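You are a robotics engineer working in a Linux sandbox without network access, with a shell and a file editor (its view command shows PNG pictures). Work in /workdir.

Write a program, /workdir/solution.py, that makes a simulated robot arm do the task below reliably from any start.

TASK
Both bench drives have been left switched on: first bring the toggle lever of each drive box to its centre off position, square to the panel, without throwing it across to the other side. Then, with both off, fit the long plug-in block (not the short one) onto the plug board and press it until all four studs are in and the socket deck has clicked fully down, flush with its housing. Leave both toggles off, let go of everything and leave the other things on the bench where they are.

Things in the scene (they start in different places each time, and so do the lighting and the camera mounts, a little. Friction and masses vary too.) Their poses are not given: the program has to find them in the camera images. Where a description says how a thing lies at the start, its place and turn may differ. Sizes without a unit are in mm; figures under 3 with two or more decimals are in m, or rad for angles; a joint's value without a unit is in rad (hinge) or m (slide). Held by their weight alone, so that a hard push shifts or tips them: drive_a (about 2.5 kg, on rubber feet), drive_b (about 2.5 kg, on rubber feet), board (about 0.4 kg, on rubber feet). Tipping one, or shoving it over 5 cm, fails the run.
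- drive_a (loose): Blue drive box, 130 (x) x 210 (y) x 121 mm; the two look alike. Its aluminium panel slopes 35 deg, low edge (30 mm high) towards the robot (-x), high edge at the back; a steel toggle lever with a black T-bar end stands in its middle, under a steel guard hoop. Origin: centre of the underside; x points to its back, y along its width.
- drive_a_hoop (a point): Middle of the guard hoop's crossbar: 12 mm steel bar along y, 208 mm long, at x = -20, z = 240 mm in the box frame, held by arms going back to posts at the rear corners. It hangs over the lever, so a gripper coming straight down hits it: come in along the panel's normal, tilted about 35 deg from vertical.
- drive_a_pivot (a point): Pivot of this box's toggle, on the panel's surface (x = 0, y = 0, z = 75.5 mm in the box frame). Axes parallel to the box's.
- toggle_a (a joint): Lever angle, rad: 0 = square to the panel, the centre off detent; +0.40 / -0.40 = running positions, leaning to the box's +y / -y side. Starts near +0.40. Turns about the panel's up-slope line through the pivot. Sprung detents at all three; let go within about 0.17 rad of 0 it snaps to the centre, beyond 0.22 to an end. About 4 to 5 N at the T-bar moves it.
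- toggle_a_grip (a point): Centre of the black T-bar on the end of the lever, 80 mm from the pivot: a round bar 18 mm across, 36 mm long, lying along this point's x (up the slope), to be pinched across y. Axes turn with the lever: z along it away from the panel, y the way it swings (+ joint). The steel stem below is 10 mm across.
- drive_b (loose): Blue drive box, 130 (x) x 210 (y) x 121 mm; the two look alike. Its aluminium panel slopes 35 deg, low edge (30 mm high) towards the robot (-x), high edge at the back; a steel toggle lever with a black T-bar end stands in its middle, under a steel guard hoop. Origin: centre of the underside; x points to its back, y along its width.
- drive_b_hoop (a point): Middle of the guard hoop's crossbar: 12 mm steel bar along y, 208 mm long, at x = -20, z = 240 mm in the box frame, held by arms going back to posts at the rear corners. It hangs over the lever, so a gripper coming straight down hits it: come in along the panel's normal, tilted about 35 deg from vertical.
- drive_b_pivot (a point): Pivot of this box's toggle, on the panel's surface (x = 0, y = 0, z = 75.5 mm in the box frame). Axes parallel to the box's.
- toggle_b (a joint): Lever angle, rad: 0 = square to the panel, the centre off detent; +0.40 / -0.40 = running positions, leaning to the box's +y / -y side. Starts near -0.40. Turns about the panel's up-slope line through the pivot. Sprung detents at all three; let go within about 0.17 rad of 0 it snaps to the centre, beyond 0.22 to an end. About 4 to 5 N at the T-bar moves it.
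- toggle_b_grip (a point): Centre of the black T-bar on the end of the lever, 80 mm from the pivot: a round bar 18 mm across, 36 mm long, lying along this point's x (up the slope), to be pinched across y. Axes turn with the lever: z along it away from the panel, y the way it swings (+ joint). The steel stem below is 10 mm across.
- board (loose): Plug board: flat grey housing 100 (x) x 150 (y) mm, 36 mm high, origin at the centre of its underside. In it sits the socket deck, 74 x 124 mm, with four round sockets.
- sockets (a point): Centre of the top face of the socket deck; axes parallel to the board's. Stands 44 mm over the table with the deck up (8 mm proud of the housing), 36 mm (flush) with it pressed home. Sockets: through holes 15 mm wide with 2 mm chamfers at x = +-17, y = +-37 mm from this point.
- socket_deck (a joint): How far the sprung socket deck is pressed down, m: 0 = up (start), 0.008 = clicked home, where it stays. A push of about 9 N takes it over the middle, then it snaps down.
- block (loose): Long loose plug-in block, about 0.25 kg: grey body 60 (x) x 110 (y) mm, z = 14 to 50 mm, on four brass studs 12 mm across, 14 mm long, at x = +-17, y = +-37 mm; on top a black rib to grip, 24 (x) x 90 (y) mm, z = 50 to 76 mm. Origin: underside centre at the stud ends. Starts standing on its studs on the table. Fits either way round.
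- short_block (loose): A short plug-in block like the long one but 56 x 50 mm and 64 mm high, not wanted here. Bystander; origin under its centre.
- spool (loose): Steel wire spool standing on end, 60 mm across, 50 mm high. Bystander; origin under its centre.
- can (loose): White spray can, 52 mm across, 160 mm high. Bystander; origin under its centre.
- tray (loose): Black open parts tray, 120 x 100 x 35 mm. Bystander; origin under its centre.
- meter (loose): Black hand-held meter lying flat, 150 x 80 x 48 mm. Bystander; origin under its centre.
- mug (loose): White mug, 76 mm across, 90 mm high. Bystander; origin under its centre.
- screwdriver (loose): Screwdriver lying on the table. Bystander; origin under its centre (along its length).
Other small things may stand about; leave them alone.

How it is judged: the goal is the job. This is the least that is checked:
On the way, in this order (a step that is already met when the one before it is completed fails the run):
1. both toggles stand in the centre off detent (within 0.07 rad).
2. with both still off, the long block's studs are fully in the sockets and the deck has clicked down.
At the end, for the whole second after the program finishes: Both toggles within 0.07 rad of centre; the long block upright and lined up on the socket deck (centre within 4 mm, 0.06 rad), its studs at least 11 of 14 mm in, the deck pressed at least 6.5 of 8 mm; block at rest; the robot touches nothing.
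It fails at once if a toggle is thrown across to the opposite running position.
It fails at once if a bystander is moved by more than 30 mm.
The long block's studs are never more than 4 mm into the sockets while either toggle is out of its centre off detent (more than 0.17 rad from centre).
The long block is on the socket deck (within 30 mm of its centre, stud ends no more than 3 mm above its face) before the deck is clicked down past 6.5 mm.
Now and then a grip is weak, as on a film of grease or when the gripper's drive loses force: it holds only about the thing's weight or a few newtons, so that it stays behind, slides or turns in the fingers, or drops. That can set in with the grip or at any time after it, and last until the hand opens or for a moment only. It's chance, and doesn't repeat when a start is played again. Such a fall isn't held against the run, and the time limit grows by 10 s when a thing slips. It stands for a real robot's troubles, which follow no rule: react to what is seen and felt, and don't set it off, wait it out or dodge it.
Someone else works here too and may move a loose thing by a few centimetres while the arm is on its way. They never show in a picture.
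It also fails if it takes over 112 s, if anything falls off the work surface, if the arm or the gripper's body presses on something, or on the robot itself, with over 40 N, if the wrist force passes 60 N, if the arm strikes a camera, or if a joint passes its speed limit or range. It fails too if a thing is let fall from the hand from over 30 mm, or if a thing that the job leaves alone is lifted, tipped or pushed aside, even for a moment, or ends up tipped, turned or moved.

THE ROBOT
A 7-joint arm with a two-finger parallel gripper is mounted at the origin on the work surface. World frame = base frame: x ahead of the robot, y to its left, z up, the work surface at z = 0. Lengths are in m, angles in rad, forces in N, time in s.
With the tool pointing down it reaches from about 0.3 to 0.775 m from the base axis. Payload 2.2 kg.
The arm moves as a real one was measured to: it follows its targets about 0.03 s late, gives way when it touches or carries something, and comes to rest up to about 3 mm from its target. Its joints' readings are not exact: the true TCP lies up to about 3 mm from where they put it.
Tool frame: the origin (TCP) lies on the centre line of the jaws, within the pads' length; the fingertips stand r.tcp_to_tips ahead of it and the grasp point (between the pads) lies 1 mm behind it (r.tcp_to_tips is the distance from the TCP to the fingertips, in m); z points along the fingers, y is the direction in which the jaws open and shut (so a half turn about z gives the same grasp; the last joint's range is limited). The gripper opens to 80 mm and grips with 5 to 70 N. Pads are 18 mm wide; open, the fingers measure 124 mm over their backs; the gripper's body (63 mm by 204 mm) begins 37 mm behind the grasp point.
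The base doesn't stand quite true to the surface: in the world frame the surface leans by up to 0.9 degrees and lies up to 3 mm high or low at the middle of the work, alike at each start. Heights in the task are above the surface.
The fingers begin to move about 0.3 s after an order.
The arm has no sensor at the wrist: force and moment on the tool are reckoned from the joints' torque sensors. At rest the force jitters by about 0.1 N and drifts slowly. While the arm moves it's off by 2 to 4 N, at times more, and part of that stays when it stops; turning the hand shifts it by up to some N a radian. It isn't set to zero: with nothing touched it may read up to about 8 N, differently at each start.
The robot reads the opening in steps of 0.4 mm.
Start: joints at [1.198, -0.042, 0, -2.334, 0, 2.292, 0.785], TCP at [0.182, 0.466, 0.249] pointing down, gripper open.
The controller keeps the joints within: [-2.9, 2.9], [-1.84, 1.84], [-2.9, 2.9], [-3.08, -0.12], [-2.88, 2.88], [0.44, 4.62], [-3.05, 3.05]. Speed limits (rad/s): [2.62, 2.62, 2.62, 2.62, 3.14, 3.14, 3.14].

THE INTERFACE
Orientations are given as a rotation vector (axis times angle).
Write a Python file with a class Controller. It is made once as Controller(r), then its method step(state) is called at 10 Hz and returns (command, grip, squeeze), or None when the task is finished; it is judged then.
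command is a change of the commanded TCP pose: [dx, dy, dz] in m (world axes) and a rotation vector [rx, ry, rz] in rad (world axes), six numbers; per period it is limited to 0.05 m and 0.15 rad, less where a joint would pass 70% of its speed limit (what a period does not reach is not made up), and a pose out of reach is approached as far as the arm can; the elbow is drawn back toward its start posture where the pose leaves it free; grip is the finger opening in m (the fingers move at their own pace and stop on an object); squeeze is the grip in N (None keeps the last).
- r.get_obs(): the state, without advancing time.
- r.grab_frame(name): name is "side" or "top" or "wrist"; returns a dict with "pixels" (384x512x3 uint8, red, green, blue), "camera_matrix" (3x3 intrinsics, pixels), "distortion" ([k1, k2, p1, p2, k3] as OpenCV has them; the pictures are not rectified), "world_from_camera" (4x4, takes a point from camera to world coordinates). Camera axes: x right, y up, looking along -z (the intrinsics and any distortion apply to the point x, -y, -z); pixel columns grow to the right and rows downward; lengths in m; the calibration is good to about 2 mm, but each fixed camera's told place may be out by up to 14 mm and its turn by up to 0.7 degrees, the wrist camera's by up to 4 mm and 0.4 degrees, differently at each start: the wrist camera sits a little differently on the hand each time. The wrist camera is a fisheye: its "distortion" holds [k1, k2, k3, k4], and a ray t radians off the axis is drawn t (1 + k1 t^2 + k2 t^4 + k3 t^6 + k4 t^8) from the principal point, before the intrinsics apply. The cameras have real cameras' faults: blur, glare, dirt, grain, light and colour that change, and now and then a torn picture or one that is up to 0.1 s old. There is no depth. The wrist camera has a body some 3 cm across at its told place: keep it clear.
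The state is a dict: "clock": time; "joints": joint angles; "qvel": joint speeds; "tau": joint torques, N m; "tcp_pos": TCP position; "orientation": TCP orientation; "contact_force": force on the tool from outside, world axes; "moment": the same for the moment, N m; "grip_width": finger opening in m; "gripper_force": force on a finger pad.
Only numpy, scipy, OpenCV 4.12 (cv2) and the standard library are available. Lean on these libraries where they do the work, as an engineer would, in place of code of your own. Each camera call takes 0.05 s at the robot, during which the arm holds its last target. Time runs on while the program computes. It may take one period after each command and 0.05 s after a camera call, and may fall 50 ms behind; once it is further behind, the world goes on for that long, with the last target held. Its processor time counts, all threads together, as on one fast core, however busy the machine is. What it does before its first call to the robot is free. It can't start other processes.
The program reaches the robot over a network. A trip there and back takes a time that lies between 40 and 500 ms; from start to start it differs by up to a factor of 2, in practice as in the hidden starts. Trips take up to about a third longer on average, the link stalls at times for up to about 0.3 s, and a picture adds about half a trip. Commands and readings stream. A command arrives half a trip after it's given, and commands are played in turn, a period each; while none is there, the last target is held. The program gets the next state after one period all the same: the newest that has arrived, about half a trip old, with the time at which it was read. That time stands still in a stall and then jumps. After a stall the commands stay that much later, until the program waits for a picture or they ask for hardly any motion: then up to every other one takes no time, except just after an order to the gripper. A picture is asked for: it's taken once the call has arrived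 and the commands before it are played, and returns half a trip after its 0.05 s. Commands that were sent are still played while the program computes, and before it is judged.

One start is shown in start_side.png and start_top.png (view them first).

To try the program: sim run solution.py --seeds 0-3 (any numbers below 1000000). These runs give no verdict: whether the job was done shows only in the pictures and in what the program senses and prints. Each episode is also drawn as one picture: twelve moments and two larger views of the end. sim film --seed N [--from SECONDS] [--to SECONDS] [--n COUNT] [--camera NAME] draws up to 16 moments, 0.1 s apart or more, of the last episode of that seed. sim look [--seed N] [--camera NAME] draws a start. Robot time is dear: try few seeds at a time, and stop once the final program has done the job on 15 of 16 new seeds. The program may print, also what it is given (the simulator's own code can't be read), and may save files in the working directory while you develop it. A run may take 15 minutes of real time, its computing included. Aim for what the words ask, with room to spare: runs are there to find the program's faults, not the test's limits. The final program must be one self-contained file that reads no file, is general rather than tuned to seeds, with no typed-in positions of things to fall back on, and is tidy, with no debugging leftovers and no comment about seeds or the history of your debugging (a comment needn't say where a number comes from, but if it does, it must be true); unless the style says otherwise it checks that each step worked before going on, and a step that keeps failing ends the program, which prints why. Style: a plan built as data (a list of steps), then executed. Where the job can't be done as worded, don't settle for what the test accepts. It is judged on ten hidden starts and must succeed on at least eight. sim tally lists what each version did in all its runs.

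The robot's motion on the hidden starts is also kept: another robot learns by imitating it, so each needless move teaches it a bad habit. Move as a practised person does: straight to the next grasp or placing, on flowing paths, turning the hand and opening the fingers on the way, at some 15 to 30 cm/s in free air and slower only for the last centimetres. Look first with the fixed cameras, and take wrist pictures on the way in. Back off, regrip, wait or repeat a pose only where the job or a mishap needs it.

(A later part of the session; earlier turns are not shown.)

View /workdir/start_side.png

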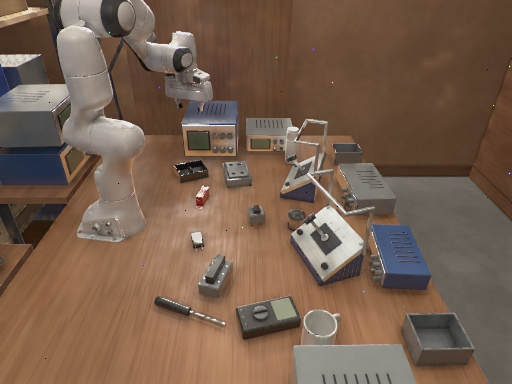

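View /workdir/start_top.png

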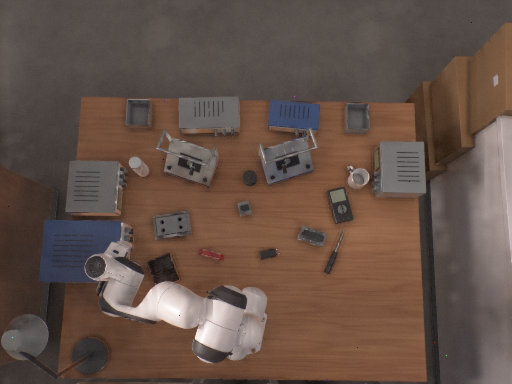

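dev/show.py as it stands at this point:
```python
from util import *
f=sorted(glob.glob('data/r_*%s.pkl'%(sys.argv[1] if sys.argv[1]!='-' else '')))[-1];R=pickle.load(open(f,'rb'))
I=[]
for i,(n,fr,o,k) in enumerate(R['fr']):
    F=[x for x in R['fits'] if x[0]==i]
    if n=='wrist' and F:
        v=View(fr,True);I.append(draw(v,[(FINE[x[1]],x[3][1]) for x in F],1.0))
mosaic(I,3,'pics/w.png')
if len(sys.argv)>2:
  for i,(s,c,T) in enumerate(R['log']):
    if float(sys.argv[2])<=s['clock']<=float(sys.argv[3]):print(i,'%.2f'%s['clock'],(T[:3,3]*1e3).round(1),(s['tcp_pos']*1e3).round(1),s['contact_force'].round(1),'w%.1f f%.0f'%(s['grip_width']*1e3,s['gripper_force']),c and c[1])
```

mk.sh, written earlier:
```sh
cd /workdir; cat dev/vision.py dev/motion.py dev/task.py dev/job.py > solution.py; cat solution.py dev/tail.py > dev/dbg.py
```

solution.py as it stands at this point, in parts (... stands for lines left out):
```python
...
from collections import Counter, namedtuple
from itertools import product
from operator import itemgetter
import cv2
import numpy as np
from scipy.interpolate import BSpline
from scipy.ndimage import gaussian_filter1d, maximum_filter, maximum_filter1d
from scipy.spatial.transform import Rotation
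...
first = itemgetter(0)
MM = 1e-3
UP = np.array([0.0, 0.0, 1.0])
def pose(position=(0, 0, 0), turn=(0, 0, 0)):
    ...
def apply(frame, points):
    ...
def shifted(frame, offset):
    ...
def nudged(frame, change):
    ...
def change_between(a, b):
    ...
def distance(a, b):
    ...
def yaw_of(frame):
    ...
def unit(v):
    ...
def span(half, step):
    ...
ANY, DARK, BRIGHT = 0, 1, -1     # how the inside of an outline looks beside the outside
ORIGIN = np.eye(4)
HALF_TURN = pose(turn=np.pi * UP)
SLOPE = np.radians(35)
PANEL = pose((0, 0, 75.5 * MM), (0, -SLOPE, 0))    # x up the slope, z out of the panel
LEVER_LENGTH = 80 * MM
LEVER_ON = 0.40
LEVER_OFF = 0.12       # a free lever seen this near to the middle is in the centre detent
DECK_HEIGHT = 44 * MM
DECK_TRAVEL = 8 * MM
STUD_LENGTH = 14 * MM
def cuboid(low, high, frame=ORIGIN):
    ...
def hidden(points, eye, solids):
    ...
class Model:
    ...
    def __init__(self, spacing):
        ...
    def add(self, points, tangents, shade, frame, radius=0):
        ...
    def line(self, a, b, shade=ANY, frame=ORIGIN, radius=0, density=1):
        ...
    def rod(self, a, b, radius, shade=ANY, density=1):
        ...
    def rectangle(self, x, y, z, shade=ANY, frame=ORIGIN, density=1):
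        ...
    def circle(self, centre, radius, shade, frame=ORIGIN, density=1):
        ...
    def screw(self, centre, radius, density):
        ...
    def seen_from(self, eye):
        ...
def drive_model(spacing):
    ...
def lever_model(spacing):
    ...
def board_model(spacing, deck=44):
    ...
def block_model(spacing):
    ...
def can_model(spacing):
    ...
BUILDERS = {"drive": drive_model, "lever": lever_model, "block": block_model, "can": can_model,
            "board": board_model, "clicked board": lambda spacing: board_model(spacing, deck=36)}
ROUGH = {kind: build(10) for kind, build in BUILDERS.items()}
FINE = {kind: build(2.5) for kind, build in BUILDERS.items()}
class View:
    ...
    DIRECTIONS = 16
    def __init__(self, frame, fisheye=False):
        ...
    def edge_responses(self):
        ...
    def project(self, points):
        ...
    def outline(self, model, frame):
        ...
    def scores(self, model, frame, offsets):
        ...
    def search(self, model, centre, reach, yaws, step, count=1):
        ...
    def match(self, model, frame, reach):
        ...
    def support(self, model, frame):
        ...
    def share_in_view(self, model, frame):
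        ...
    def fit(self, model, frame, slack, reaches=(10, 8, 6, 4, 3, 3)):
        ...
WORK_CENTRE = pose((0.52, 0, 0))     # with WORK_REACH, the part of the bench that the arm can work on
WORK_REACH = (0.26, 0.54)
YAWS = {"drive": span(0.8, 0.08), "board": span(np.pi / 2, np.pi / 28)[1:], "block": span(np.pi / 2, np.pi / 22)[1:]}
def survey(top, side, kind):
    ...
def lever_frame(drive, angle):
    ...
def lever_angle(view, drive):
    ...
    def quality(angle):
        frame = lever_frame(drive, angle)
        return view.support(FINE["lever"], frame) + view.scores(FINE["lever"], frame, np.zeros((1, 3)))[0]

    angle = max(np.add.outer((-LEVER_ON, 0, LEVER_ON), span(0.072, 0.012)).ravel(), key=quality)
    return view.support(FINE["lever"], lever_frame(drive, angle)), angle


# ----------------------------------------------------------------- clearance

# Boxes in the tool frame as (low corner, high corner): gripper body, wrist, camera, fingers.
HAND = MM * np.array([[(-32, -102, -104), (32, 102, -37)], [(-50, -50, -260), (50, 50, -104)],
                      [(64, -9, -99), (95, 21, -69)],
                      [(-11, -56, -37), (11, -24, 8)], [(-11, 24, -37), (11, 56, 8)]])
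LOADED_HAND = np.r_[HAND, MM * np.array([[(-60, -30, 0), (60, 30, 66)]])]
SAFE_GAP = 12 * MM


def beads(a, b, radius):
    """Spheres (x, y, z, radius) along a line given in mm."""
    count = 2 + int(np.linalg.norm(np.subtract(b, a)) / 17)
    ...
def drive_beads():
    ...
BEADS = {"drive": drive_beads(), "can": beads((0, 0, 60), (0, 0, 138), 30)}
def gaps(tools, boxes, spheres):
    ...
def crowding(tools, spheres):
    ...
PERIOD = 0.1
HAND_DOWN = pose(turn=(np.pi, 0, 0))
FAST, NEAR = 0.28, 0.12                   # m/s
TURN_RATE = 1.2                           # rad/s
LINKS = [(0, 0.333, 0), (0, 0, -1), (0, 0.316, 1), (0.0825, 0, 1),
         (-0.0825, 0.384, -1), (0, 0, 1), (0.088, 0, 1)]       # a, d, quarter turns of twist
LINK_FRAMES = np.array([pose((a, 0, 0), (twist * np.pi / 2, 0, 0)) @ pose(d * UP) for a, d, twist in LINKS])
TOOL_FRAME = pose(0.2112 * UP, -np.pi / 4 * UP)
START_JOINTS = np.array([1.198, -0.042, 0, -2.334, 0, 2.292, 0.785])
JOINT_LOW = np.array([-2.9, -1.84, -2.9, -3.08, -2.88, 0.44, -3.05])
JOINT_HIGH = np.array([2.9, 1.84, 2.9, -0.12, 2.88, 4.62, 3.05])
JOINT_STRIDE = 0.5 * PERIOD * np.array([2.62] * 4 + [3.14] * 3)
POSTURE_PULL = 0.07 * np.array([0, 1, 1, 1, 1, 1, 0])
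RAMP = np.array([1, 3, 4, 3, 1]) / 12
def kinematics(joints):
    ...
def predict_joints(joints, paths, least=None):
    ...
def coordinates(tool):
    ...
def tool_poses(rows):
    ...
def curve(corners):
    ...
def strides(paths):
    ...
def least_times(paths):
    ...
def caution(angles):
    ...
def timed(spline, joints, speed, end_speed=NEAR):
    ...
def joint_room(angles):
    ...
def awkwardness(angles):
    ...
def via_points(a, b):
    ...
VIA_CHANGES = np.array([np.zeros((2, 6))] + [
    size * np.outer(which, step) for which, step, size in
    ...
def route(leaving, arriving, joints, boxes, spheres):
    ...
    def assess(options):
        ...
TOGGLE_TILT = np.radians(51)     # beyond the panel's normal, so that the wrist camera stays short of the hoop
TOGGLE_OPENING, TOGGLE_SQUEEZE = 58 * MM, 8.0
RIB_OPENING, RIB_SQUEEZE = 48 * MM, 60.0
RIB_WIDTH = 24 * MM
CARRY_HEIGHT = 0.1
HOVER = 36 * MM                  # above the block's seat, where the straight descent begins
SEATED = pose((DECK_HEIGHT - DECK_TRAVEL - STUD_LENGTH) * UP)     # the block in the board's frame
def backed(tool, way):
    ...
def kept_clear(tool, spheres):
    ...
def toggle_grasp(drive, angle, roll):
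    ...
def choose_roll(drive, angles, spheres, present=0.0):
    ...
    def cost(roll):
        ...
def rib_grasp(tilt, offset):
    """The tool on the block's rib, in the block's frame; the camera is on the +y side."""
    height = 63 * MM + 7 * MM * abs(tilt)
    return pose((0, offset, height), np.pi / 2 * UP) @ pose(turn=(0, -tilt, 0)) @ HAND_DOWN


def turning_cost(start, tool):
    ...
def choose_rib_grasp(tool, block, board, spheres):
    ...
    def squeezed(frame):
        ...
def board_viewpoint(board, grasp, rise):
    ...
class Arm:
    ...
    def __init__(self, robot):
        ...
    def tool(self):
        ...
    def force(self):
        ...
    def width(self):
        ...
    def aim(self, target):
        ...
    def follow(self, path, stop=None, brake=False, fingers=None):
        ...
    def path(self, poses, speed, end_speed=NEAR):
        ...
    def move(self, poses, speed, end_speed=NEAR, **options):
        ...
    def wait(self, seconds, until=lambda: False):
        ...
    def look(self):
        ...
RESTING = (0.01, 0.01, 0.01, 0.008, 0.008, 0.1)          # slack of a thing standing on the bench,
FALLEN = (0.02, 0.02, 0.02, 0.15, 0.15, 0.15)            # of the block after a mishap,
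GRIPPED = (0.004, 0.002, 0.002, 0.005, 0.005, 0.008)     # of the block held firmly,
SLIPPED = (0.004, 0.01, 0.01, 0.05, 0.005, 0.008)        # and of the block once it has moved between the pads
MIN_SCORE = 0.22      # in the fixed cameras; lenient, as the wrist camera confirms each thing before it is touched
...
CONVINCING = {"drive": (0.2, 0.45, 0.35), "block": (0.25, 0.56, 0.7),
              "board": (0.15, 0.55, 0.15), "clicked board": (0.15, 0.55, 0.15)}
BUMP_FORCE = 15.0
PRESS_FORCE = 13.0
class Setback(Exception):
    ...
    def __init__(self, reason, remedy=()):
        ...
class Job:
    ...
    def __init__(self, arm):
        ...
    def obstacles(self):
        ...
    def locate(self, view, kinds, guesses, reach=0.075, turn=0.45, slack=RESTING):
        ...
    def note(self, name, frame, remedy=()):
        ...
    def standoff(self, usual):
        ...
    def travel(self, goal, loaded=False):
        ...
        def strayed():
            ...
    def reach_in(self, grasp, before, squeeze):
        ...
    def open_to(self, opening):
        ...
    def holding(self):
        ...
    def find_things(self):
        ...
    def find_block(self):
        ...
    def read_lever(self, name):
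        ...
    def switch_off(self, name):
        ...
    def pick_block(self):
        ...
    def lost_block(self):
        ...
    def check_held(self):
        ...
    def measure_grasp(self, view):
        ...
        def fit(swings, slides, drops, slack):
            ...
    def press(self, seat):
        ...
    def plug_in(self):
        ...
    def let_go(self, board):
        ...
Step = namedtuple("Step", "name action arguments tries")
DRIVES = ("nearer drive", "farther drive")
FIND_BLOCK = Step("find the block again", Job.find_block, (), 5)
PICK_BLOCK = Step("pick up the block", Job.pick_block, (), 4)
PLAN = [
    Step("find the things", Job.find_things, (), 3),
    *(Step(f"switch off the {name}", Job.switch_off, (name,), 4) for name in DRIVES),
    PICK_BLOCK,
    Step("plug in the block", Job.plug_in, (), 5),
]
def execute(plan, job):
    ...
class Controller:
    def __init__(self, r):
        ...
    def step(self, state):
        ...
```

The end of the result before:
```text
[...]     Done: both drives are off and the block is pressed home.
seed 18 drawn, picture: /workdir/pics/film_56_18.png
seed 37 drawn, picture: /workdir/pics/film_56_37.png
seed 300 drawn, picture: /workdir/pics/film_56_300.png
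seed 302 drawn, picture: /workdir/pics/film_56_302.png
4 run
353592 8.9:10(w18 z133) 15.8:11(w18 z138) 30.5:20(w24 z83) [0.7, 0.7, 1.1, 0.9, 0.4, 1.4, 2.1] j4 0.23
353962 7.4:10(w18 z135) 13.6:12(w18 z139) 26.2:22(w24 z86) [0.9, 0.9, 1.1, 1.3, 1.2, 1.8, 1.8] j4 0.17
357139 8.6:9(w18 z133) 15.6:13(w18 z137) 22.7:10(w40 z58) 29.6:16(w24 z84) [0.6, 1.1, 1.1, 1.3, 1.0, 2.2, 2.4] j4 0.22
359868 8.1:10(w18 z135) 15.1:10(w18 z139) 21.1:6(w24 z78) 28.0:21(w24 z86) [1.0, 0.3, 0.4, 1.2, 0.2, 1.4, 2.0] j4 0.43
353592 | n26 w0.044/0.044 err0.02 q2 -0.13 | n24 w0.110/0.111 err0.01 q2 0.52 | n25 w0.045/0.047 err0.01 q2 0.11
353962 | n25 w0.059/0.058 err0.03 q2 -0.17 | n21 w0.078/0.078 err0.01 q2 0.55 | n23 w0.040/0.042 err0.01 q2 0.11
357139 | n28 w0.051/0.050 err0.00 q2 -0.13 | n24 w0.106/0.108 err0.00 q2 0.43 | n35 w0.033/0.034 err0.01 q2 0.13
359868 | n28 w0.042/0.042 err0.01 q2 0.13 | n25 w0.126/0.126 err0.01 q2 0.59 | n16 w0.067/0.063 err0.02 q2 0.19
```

```bash
cd /workdir && python3 dev/show.py 357139 22 23.5; python3 dev/show.py 359868 19.3 21.5; grep -rhA0 "tcp_to_tips" /tmp/bash_jobs*/*/stdout | grep -v print | head -3
```

```text
159 22.08 [407.1 273.1  59.5] [406.6 270.9  87.7] [ 6.8  1.4 -1.5] w48.2 f0 0.0
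160 22.21 [407.1 273.1  57.7] [407.1 271.1  78.5] [ 6.1  1.8 -0.7] w48.2 f0 0.0
161 22.31 [407.1 273.1  57.2] [407.1 271.3  72.6] [ 5.7  1.8 -0.3] w48.2 f0 0.0
162 22.41 [407.1 273.1  57.2] [407.1 271.4  66.9] [ 5.8  1.7 -0.1] w48.2 f0 0.0
163 22.48 [407.1 273.1  57.2] [407.2 271.5  63.1] [ 4.9  1.6 -0.2] w48.2 f0 0.0
164 22.58 [407.1 273.1  57.2] [407.3 271.6  59.1] [ 5.1  1.8 -0.7] w47.0 f0 0.0
165 22.67 [407.1 273.1  57.2] [407.3 271.7  57.5] [1.5 0.5 8.4] w40.3 f6 0.0
166 22.77 [407.1 273.1  57.2] [407.4 272.2  57.7] [3.  1.6 0.1] w30.8 f1 0.0
167 22.89 [407.1 273.1  59.5] [407.8 272.2  57.7] [4.1 1.8 2.2] w23.7 f60 0.0
168 23.00 [407.  272.8  68.8] [407.9 272.2  57.7] [3.8 1.5 3.4] w23.7 f60 0.0
169 23.10 [406.9 270.7  87.1] [407.8 272.3  57.7] [4.  1.4 3.3] w23.7 f60 0.0
170 23.21 [406.4 263.7 111.5] [407.8 272.3  57.7] [3.9 1.6 3.2] w23.7 f60 0.0
171 23.27 [404.9 248.6 134.6] [407.8 272.3  57.7] [3.8 1.7 3. ] w23.7 f60 0.0
172 23.38 [401.6 226.1 150.2] [407.9 272.3  57.8] [ 4.8  1.8 -2.2] w23.7 f60 0.0
173 23.50 [396.2 199.8 157.1] [408.6 272.4  61.3] [ 5.   2.2 -7.1] w23.7 f60 0.0
137 19.38 [ 502.3 -153.8   85.1] [ 486.2 -161.6  133. ] [ 2.3 -1.3  1. ] w48.2 f0 0.048
138 19.47 [ 502.7 -153.6   79.1] [ 492.5 -157.8  121.2] [ 2.8 -1.1  0.7] w48.2 f0 0.0
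139 19.57 [ 503.  -153.4   73.6] [ 497.  -155.6  107.8] [ 2.8 -1.7  0.7] w48.2 f0 0.0
140 19.62 [ 503.  -153.4   69.6] [ 498.6 -154.8  100.7] [ 2.2 -1.7  0.2] w48.2 f0 0.0
141 19.77 [ 503.  -153.4   67.7] [ 500.6 -153.9   88.1] [ 2.  -0.2 -0.4] w48.2 f0 0.0
142 19.88 [ 503.  -153.4   67.2] [ 501.3 -153.6   81.7] [ 2.8 -0.1  1.2] w48.2 f0 0.0
143 19.96 [ 503.  -153.4   67.2] [ 501.5 -153.5   77.2] [3.2 0.2 1.1] w48.2 f0 0.0
144 20.07 [ 503.  -153.4   67.2] [ 501.7 -153.4   71.6] [ 3.1 -1.1  0.9] w48.2 f0 0.0
145 20.17 [ 503.  -153.4   67.2] [ 501.8 -153.4   68.1] [ 3.6 -0.8  0.7] w43.8 f0 0.0
146 20.26 [ 503.  -153.4   67.2] [ 502.  -153.5   67.2] [ 3.7 -0.8  0.8] w35.5 f0 0.0
147 20.37 [ 503.  -153.4   67.2] [ 502.4 -153.4   67.4] [ 3.9 -0.7  0.5] w24.9 f0 0.0
148 20.45 [ 503.  -153.4   69.5] [ 502.5 -153.3   67.4] [ 3.6 -0.9  0.6] w23.7 f60 0.0
149 20.56 [ 503.  -153.1   78.5] [ 502.5 -153.3   67.4] [ 3.8 -1.2  0.9] w23.7 f60 0.0
150 20.63 [ 502.8 -151.2   96.6] [ 502.5 -153.3   67.4] [ 3.6 -1.   0.8] w23.7 f60 0.0
151 20.74 [ 502.1 -144.5  120.6] [ 502.5 -153.3   67.4] [ 3.7 -0.9  0.8] w23.7 f60 0.0
152 20.85 [ 500.1 -129.9  143.3] [ 502.5 -153.3   67.4] [ 3.7 -1.   0.8] w23.7 f60 0.0
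153 20.98 [ 496.2 -107.2  157.6] [ 502.8 -153.4   68.4] [ 3.1 -1.1 -3.6] w23.7 f60 0.0
154 21.07 [490.4 -81.5 162. ] [ 504.1 -153.5   77.5] [ 3.7 -1.  -6.1] w23.7 f60 0.0
155 21.18 [483.7 -56.4 161.8] [ 505.  -151.1   99.4] [ 2.7 -2.7 -4.4] w23.7 f60 0.0
156 21.26 [477.1 -32.3 161.5] [ 504.5 -144.6  122.9] [ 3.4 -3.  -2.4] w23.7 f60 0.0
157 21.37 [470.8  -9.  161.1] [ 501.5 -126.4  149.1] [ 3.5 -3.5 -0.9] w23.7 f60 0.0
158 21.46 [464.6  13.6 160.8] [ 497.3 -102.9  160.8] [ 2.4 -2.5  0.5] w23.7 f60 0.0
```

```bash
cd /workdir && sed -i 's/63 \* MM + 7 \* MM/66 * MM + 5 * MM/' dev/task.py && sed -i 's/(60, 30, 66)/(60, 30, 69)/' dev/motion.py && sh mk.sh && awk 'length>120' solution.py; sim run solution.py --seeds 400-407 | sed 's/(forces smoothed.*limit)//'
```

```text
seed 400: ran (31.29 s, 2.06 s of it while the program computed)
  peaks : {'wrist_N': 22.32, 'joint_speed': 0.34}
  printed:
    Done: both drives are off and the block is pressed home.
seed 401: ran (33.42 s, 1.96 s of it while the program computed)
  peaks : {'wrist_N': 25.0, 'joint_speed': 0.49}; upsets: ['block was moved 19 mm at 4.4 s']
  printed:
    Done: both drives are off and the block is pressed home.
seed 402: ran (31.68 s, 2.34 s of it while the program computed)
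  peaks : {'wrist_N': 23.63, 'joint_speed': 0.5}; upsets: ['block was moved 20 mm at 3.6 s']
  printed:
    Done: both drives are off and the block is pressed home.
seed 403: ran (30.18 s, 1.93 s of it while the program computed)
  peaks : {'wrist_N': 18.45, 'joint_speed': 0.54}; upsets: ['block was moved 28 mm at 10.2 s']
  printed:
    Done: both drives are off and the block is pressed home.
seed 404: ran (31.44 s, 1.59 s of it while the program computed)
  peaks : {'wrist_N': 22.23, 'joint_speed': 0.59}; upsets: ['block was moved 27 mm at 3.6 s']
  printed:
    Done: both drives are off and the block is pressed home.
seed 405: ran (33.26 s, 1.79 s of it while the program computed)
  peaks : {'wrist_N': 18.96, 'joint_speed': 0.61}
  printed:
    Done: both drives are off and the block is pressed home.
seed 406: ran (30.88 s, 1.77 s of it while the program computed)
  peaks : {'wrist_N': 15.17, 'joint_speed': 0.47}
  printed:
    Done: both drives are off and the block is pressed home.
seed 407: ran (32.27 s, 1.97 s of it while the program computed)
  peaks : {'wrist_N': 25.92, 'joint_speed': 0.53}
  printed:
    Done: both drives are off and the block is pressed home.
seed 400 drawn, picture: /workdir/pics/film_64_400.png
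seed 401 drawn, picture: /workdir/pics/film_64_401.png
seed 402 drawn, picture: /workdir/pics/film_64_402.png
seed 403 drawn, picture: /workdir/pics/film_64_403.png
seed 404 drawn, picture: /workdir/pics/film_64_404.png
seed 405 drawn, picture: /workdir/pics/film_64_405.png
seed 406 drawn, picture: /workdir/pics/film_64_406.png
seed 407 drawn, picture: /workdir/pics/film_64_407.png
8 run
```

```bash
cd /workdir && sim run solution.py --seeds 408-415 | sed 's/(forces smoothed.*limit)//'; python3 - <<'E'
import cv2,glob,numpy as np
for n,S in enumerate((range(400,408),range(408,416))):
    T=[]
    for s in S:
        im=cv2.imread(sorted(glob.glob(f'/workdir/pics/film_*_{s}.png'))[-1])
        w=cv2.resize(im[700:1050,150:450],(300,350));t=cv2.resize(im[790:965,740:1040],None,fx=2,fy=2,interpolation=cv2.INTER_CUBIC)
        x=np.hstack([w,t]);cv2.putText(x,str(s),(5,25),0,.8,(0,255,255),2);T.append(x)
    cv2.imwrite(f'/workdir/pics/end{n}.png',np.vstack([np.hstack(T[i:i+2]) for i in range(0,8,2)]))
E
```

View /workdir/pics/end0.png

View /workdir/pics/end1.png

```text
seed 408: ran (33.46 s, 2.17 s of it while the program computed)
  peaks : {'wrist_N': 22.76, 'joint_speed': 0.55}; upsets: ['block was moved 26 mm at 3.2 s']
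  printed:
    Done: both drives are off and the block is pressed home.
seed 409: ran (33.74 s, 1.86 s of it while the program computed)
  peaks : {'wrist_N': 18.93, 'joint_speed': 0.53}
  printed:
    Done: both drives are off and the block is pressed home.
seed 410: ran (30.0 s, 1.74 s of it while the program computed)
  peaks : {'wrist_N': 23.11, 'joint_speed': 0.48}
  printed:
    Done: both drives are off and the block is pressed home.
seed 411: ran (28.42 s, 1.89 s of it while the program computed)
  peaks : {'wrist_N': 12.16, 'joint_speed': 0.62}; upsets: ['block was moved 29 mm at 10.6 s']
  printed:
    Done: both drives are off and the block is pressed home.
seed 412: ran (30.49 s, 1.85 s of it while the program computed)
  peaks : {'wrist_N': 24.4, 'joint_speed': 0.59}
  printed:
    Done: both drives are off and the block is pressed home.
seed 413: ran (30.64 s, 1.67 s of it while the program computed)
  peaks : {'wrist_N': 23.56, 'joint_speed': 0.49}; upsets: ['block was moved 29 mm at 4.5 s']
  printed:
    Done: both drives are off and the block is pressed home.
seed 414: ran (31.21 s, 2.02 s of it while the program computed)
  peaks : {'wrist_N': 21.93, 'joint_speed': 0.53}
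  printed:
    Done: both drives are off and the block is pressed home.
seed 415: ran (32.18 s, 2.16 s of it while the program computed)
  peaks : {'wrist_N': 26.71, 'joint_speed': 0.53}
  printed:
    Done: both drives are off and the block is pressed home.
seed 408 drawn, picture: /workdir/pics/film_72_408.png
seed 409 drawn, picture: /workdir/pics/film_72_409.png
seed 410 drawn, picture: /workdir/pics/film_72_410.png
seed 411 drawn, picture: /workdir/pics/film_72_411.png
seed 412 drawn, picture: /workdir/pics/film_72_412.png
seed 413 drawn, picture: /workdir/pics/film_72_413.png
seed 414 drawn, picture: /workdir/pics/film_72_414.png
seed 415 drawn, picture: /workdir/pics/film_72_415.png
8 run
```

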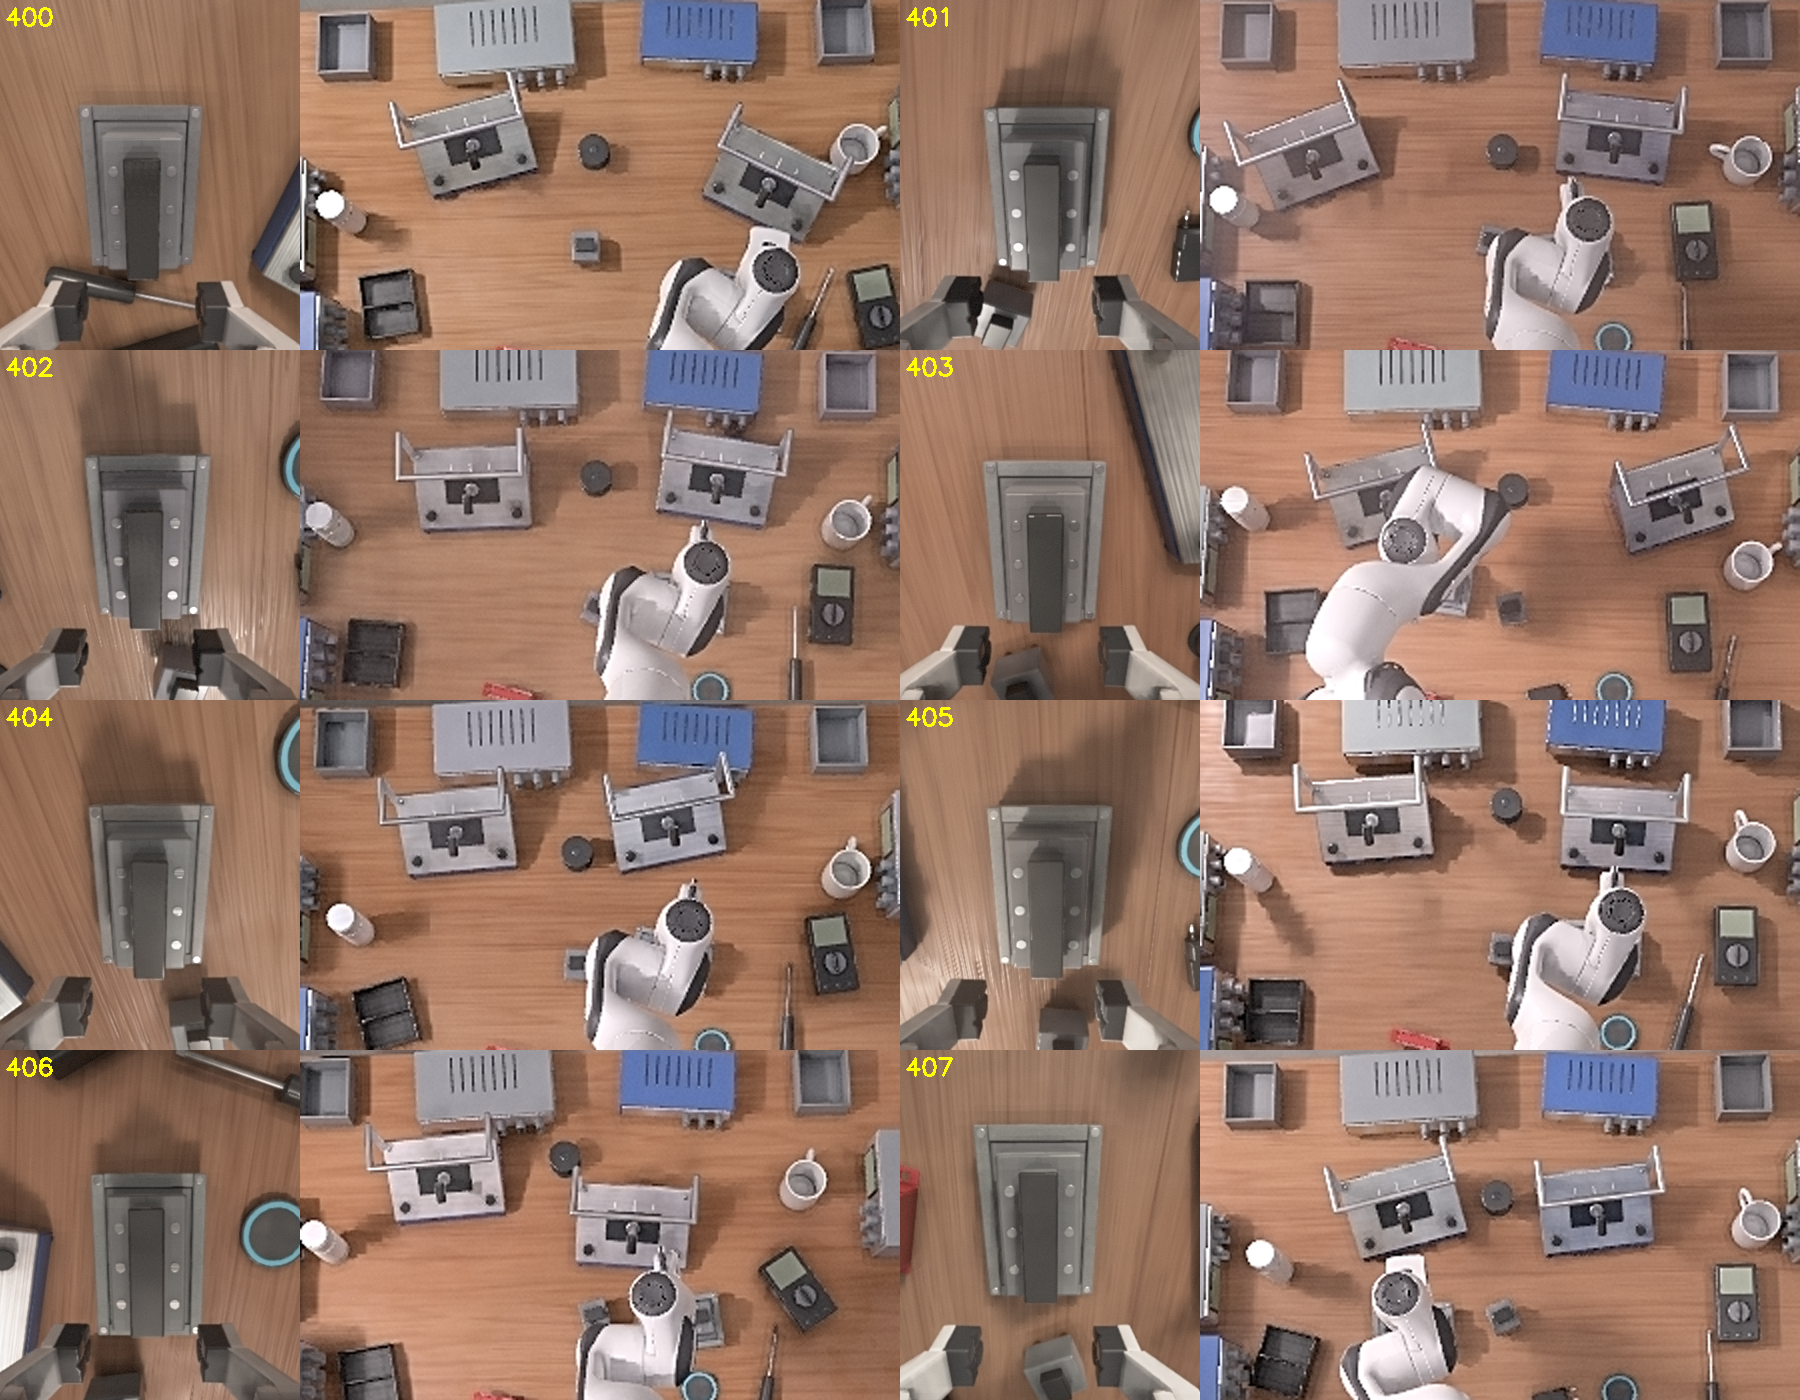

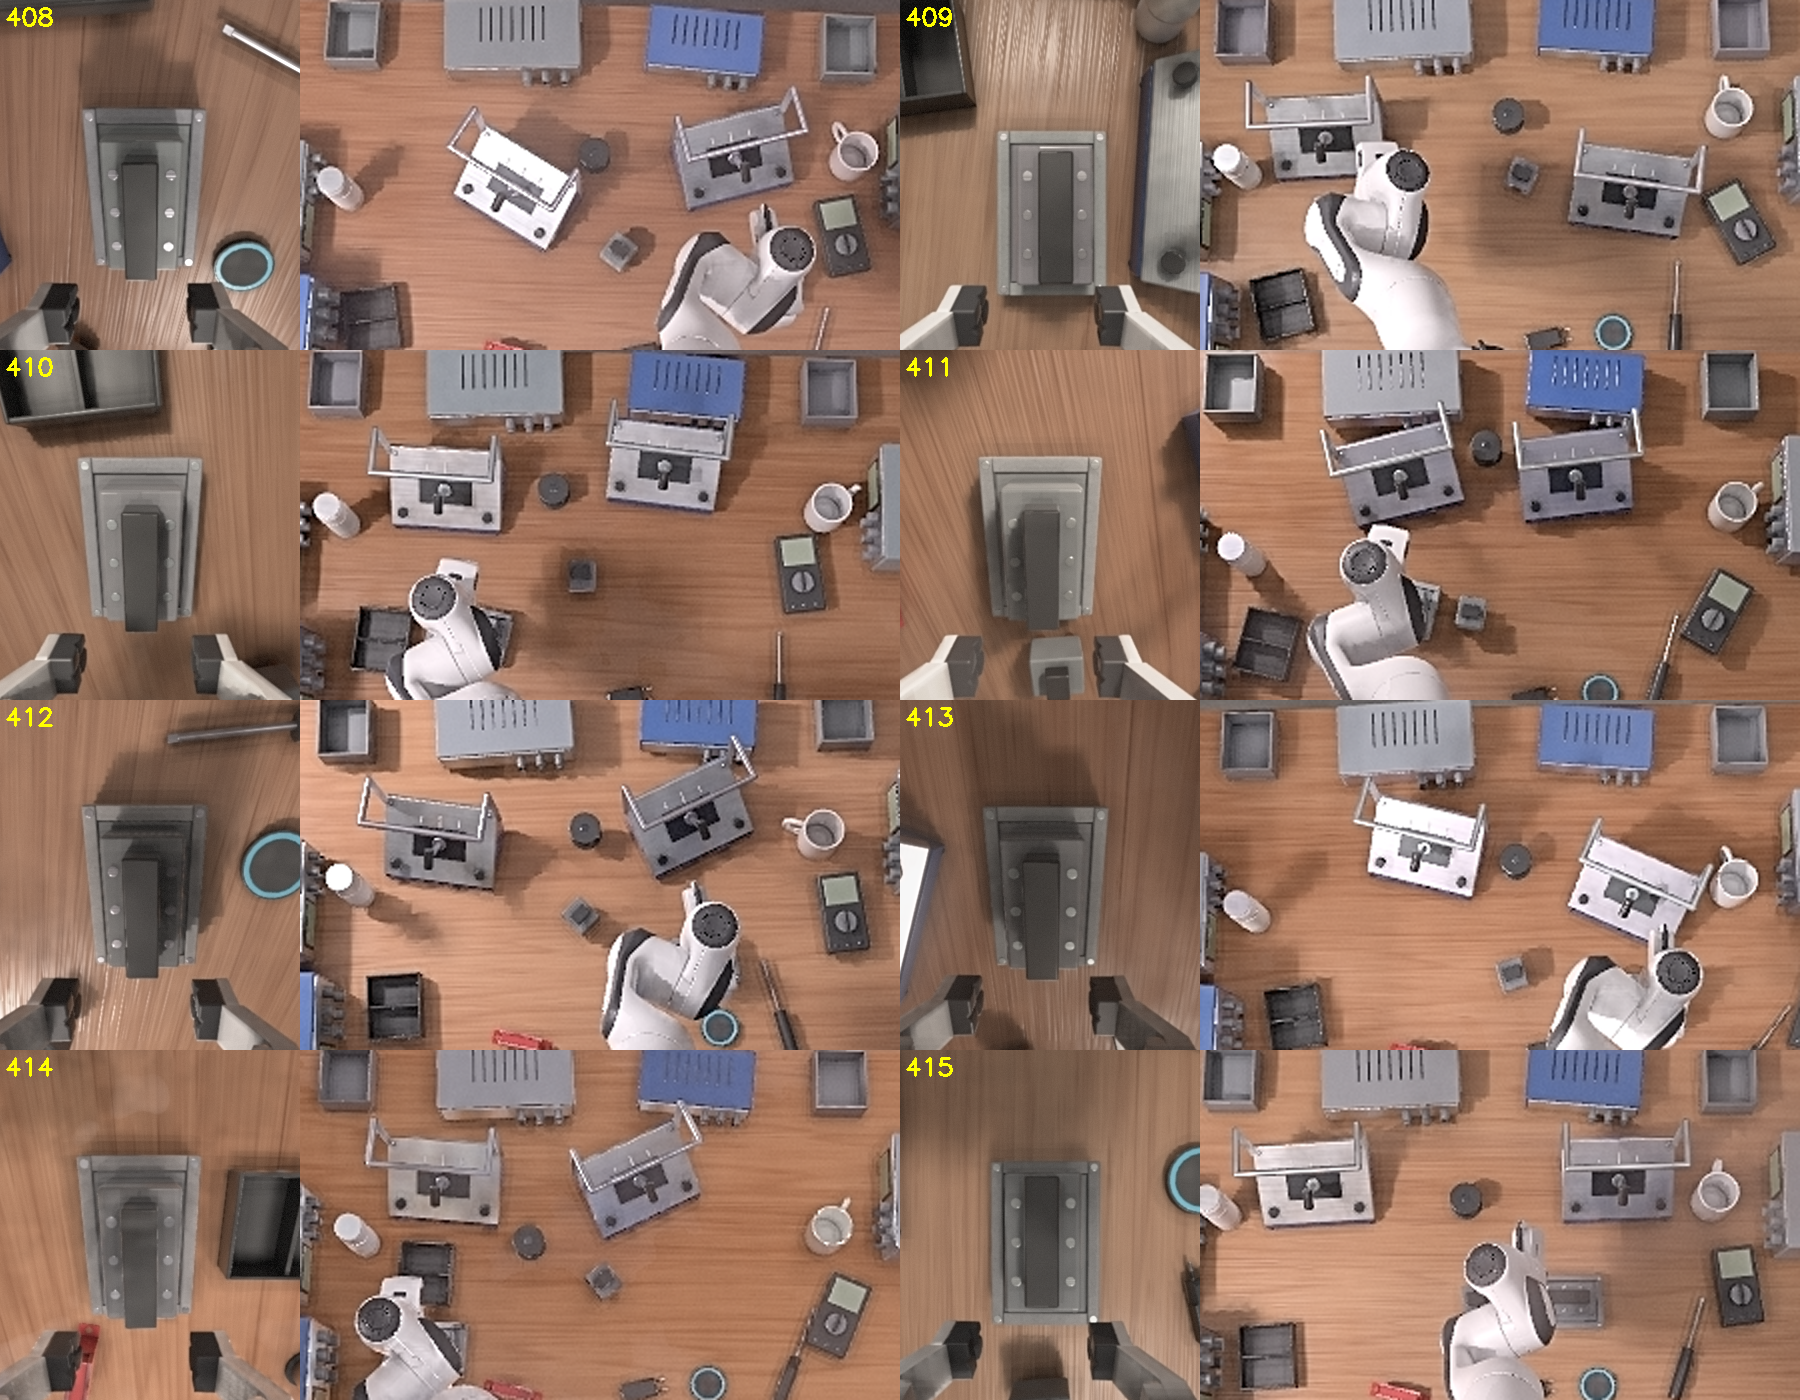

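```bash
cd /workdir && python3 - <<'E'
import pickle,glob,numpy as np
from solution import *
a=pickle.load(open('data/n_1799222775630.pkl','rb'))
arm=Arm.__new__(Arm);T=kinematics(a[2][None])[0][0]
arm.state=dict(joints=a[2],tcp_pos=T[:3,3],orientation=Rotation.from_matrix(T[:3,:3]).as_rotvec());arm.target=a[0][0]
p=route(a[0],a[1],arm.joints,*a[3:]);print(None if p is None else len(p))
E
sim tally; grep -nEi 'seed|debug|open\(|pickle|print' solution.py
```

```text
12
versions 1-6: 19 runs
version 7, dev/dbg.py: 8 runs, on seeds 35,100-106; peak wrist force 26 N, highest fall 0 mm, largest shift of a thing to be left alone 0 mm
version 8, dev/inj1.py: 1 runs, on seeds 7; peak wrist force 23 N, highest fall 0 mm, largest shift of a thing to be left alone 0 mm
version 9, dev/inj2.py: 1 runs, on seeds 9; peak wrist force 11 N, highest fall 8 mm, largest shift of a thing to be left alone 0 mm
version 10, dev/inj3.py: 1 runs, on seeds 11; peak wrist force 23 N, highest fall 13 mm, largest shift of a thing to be left alone 0 mm
version 11, dev/dbg.py: 2 runs, on seeds 102-103; peak wrist force 23 N, highest fall 0 mm, largest shift of a thing to be left alone 0 mm
version 12, dev/inj1.py: 1 runs, on seeds 102; peak wrist force 19 N, highest fall 0 mm, largest shift of a thing to be left alone 0 mm
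version 13, solution.py: 8 runs, on seeds 200-207; peak wrist force 23 N, highest fall 0 mm, largest shift of a thing to be left alone 0 mm
version 14, dev/inj4.py: 1 runs, on seeds 207; peak wrist force 12 N, highest fall 0 mm, largest shift of a thing to be left alone 0 mm
version 15, solution.py: 8 runs, on seeds 300-307; peak wrist force 25 N, highest fall 0 mm, largest shift of a thing to be left alone 0 mm
version 16, dev/dbg.py: 2 runs, on seeds 300,302; peak wrist force 14 N, highest fall 0 mm, largest shift of a thing to be left alone 0 mm
version 17, dev/dbg.py: 4 runs, on seeds 18,37,300,302; peak wrist force 26 N, highest fall 0 mm, largest shift of a thing to be left alone 0 mm
version 18, solution.py as it stands: 16 runs, on seeds 400-415; peak wrist force 27 N, highest fall 0 mm, largest shift of a thing to be left alone 0 mm
1122:                print(f"Giving up: could not {step.name}: {setback}.")
1124:            print(f"Could not {step.name}: {setback}. Trying again.")
1126:    print("Done: both drives are off and the block is pressed home.")
```

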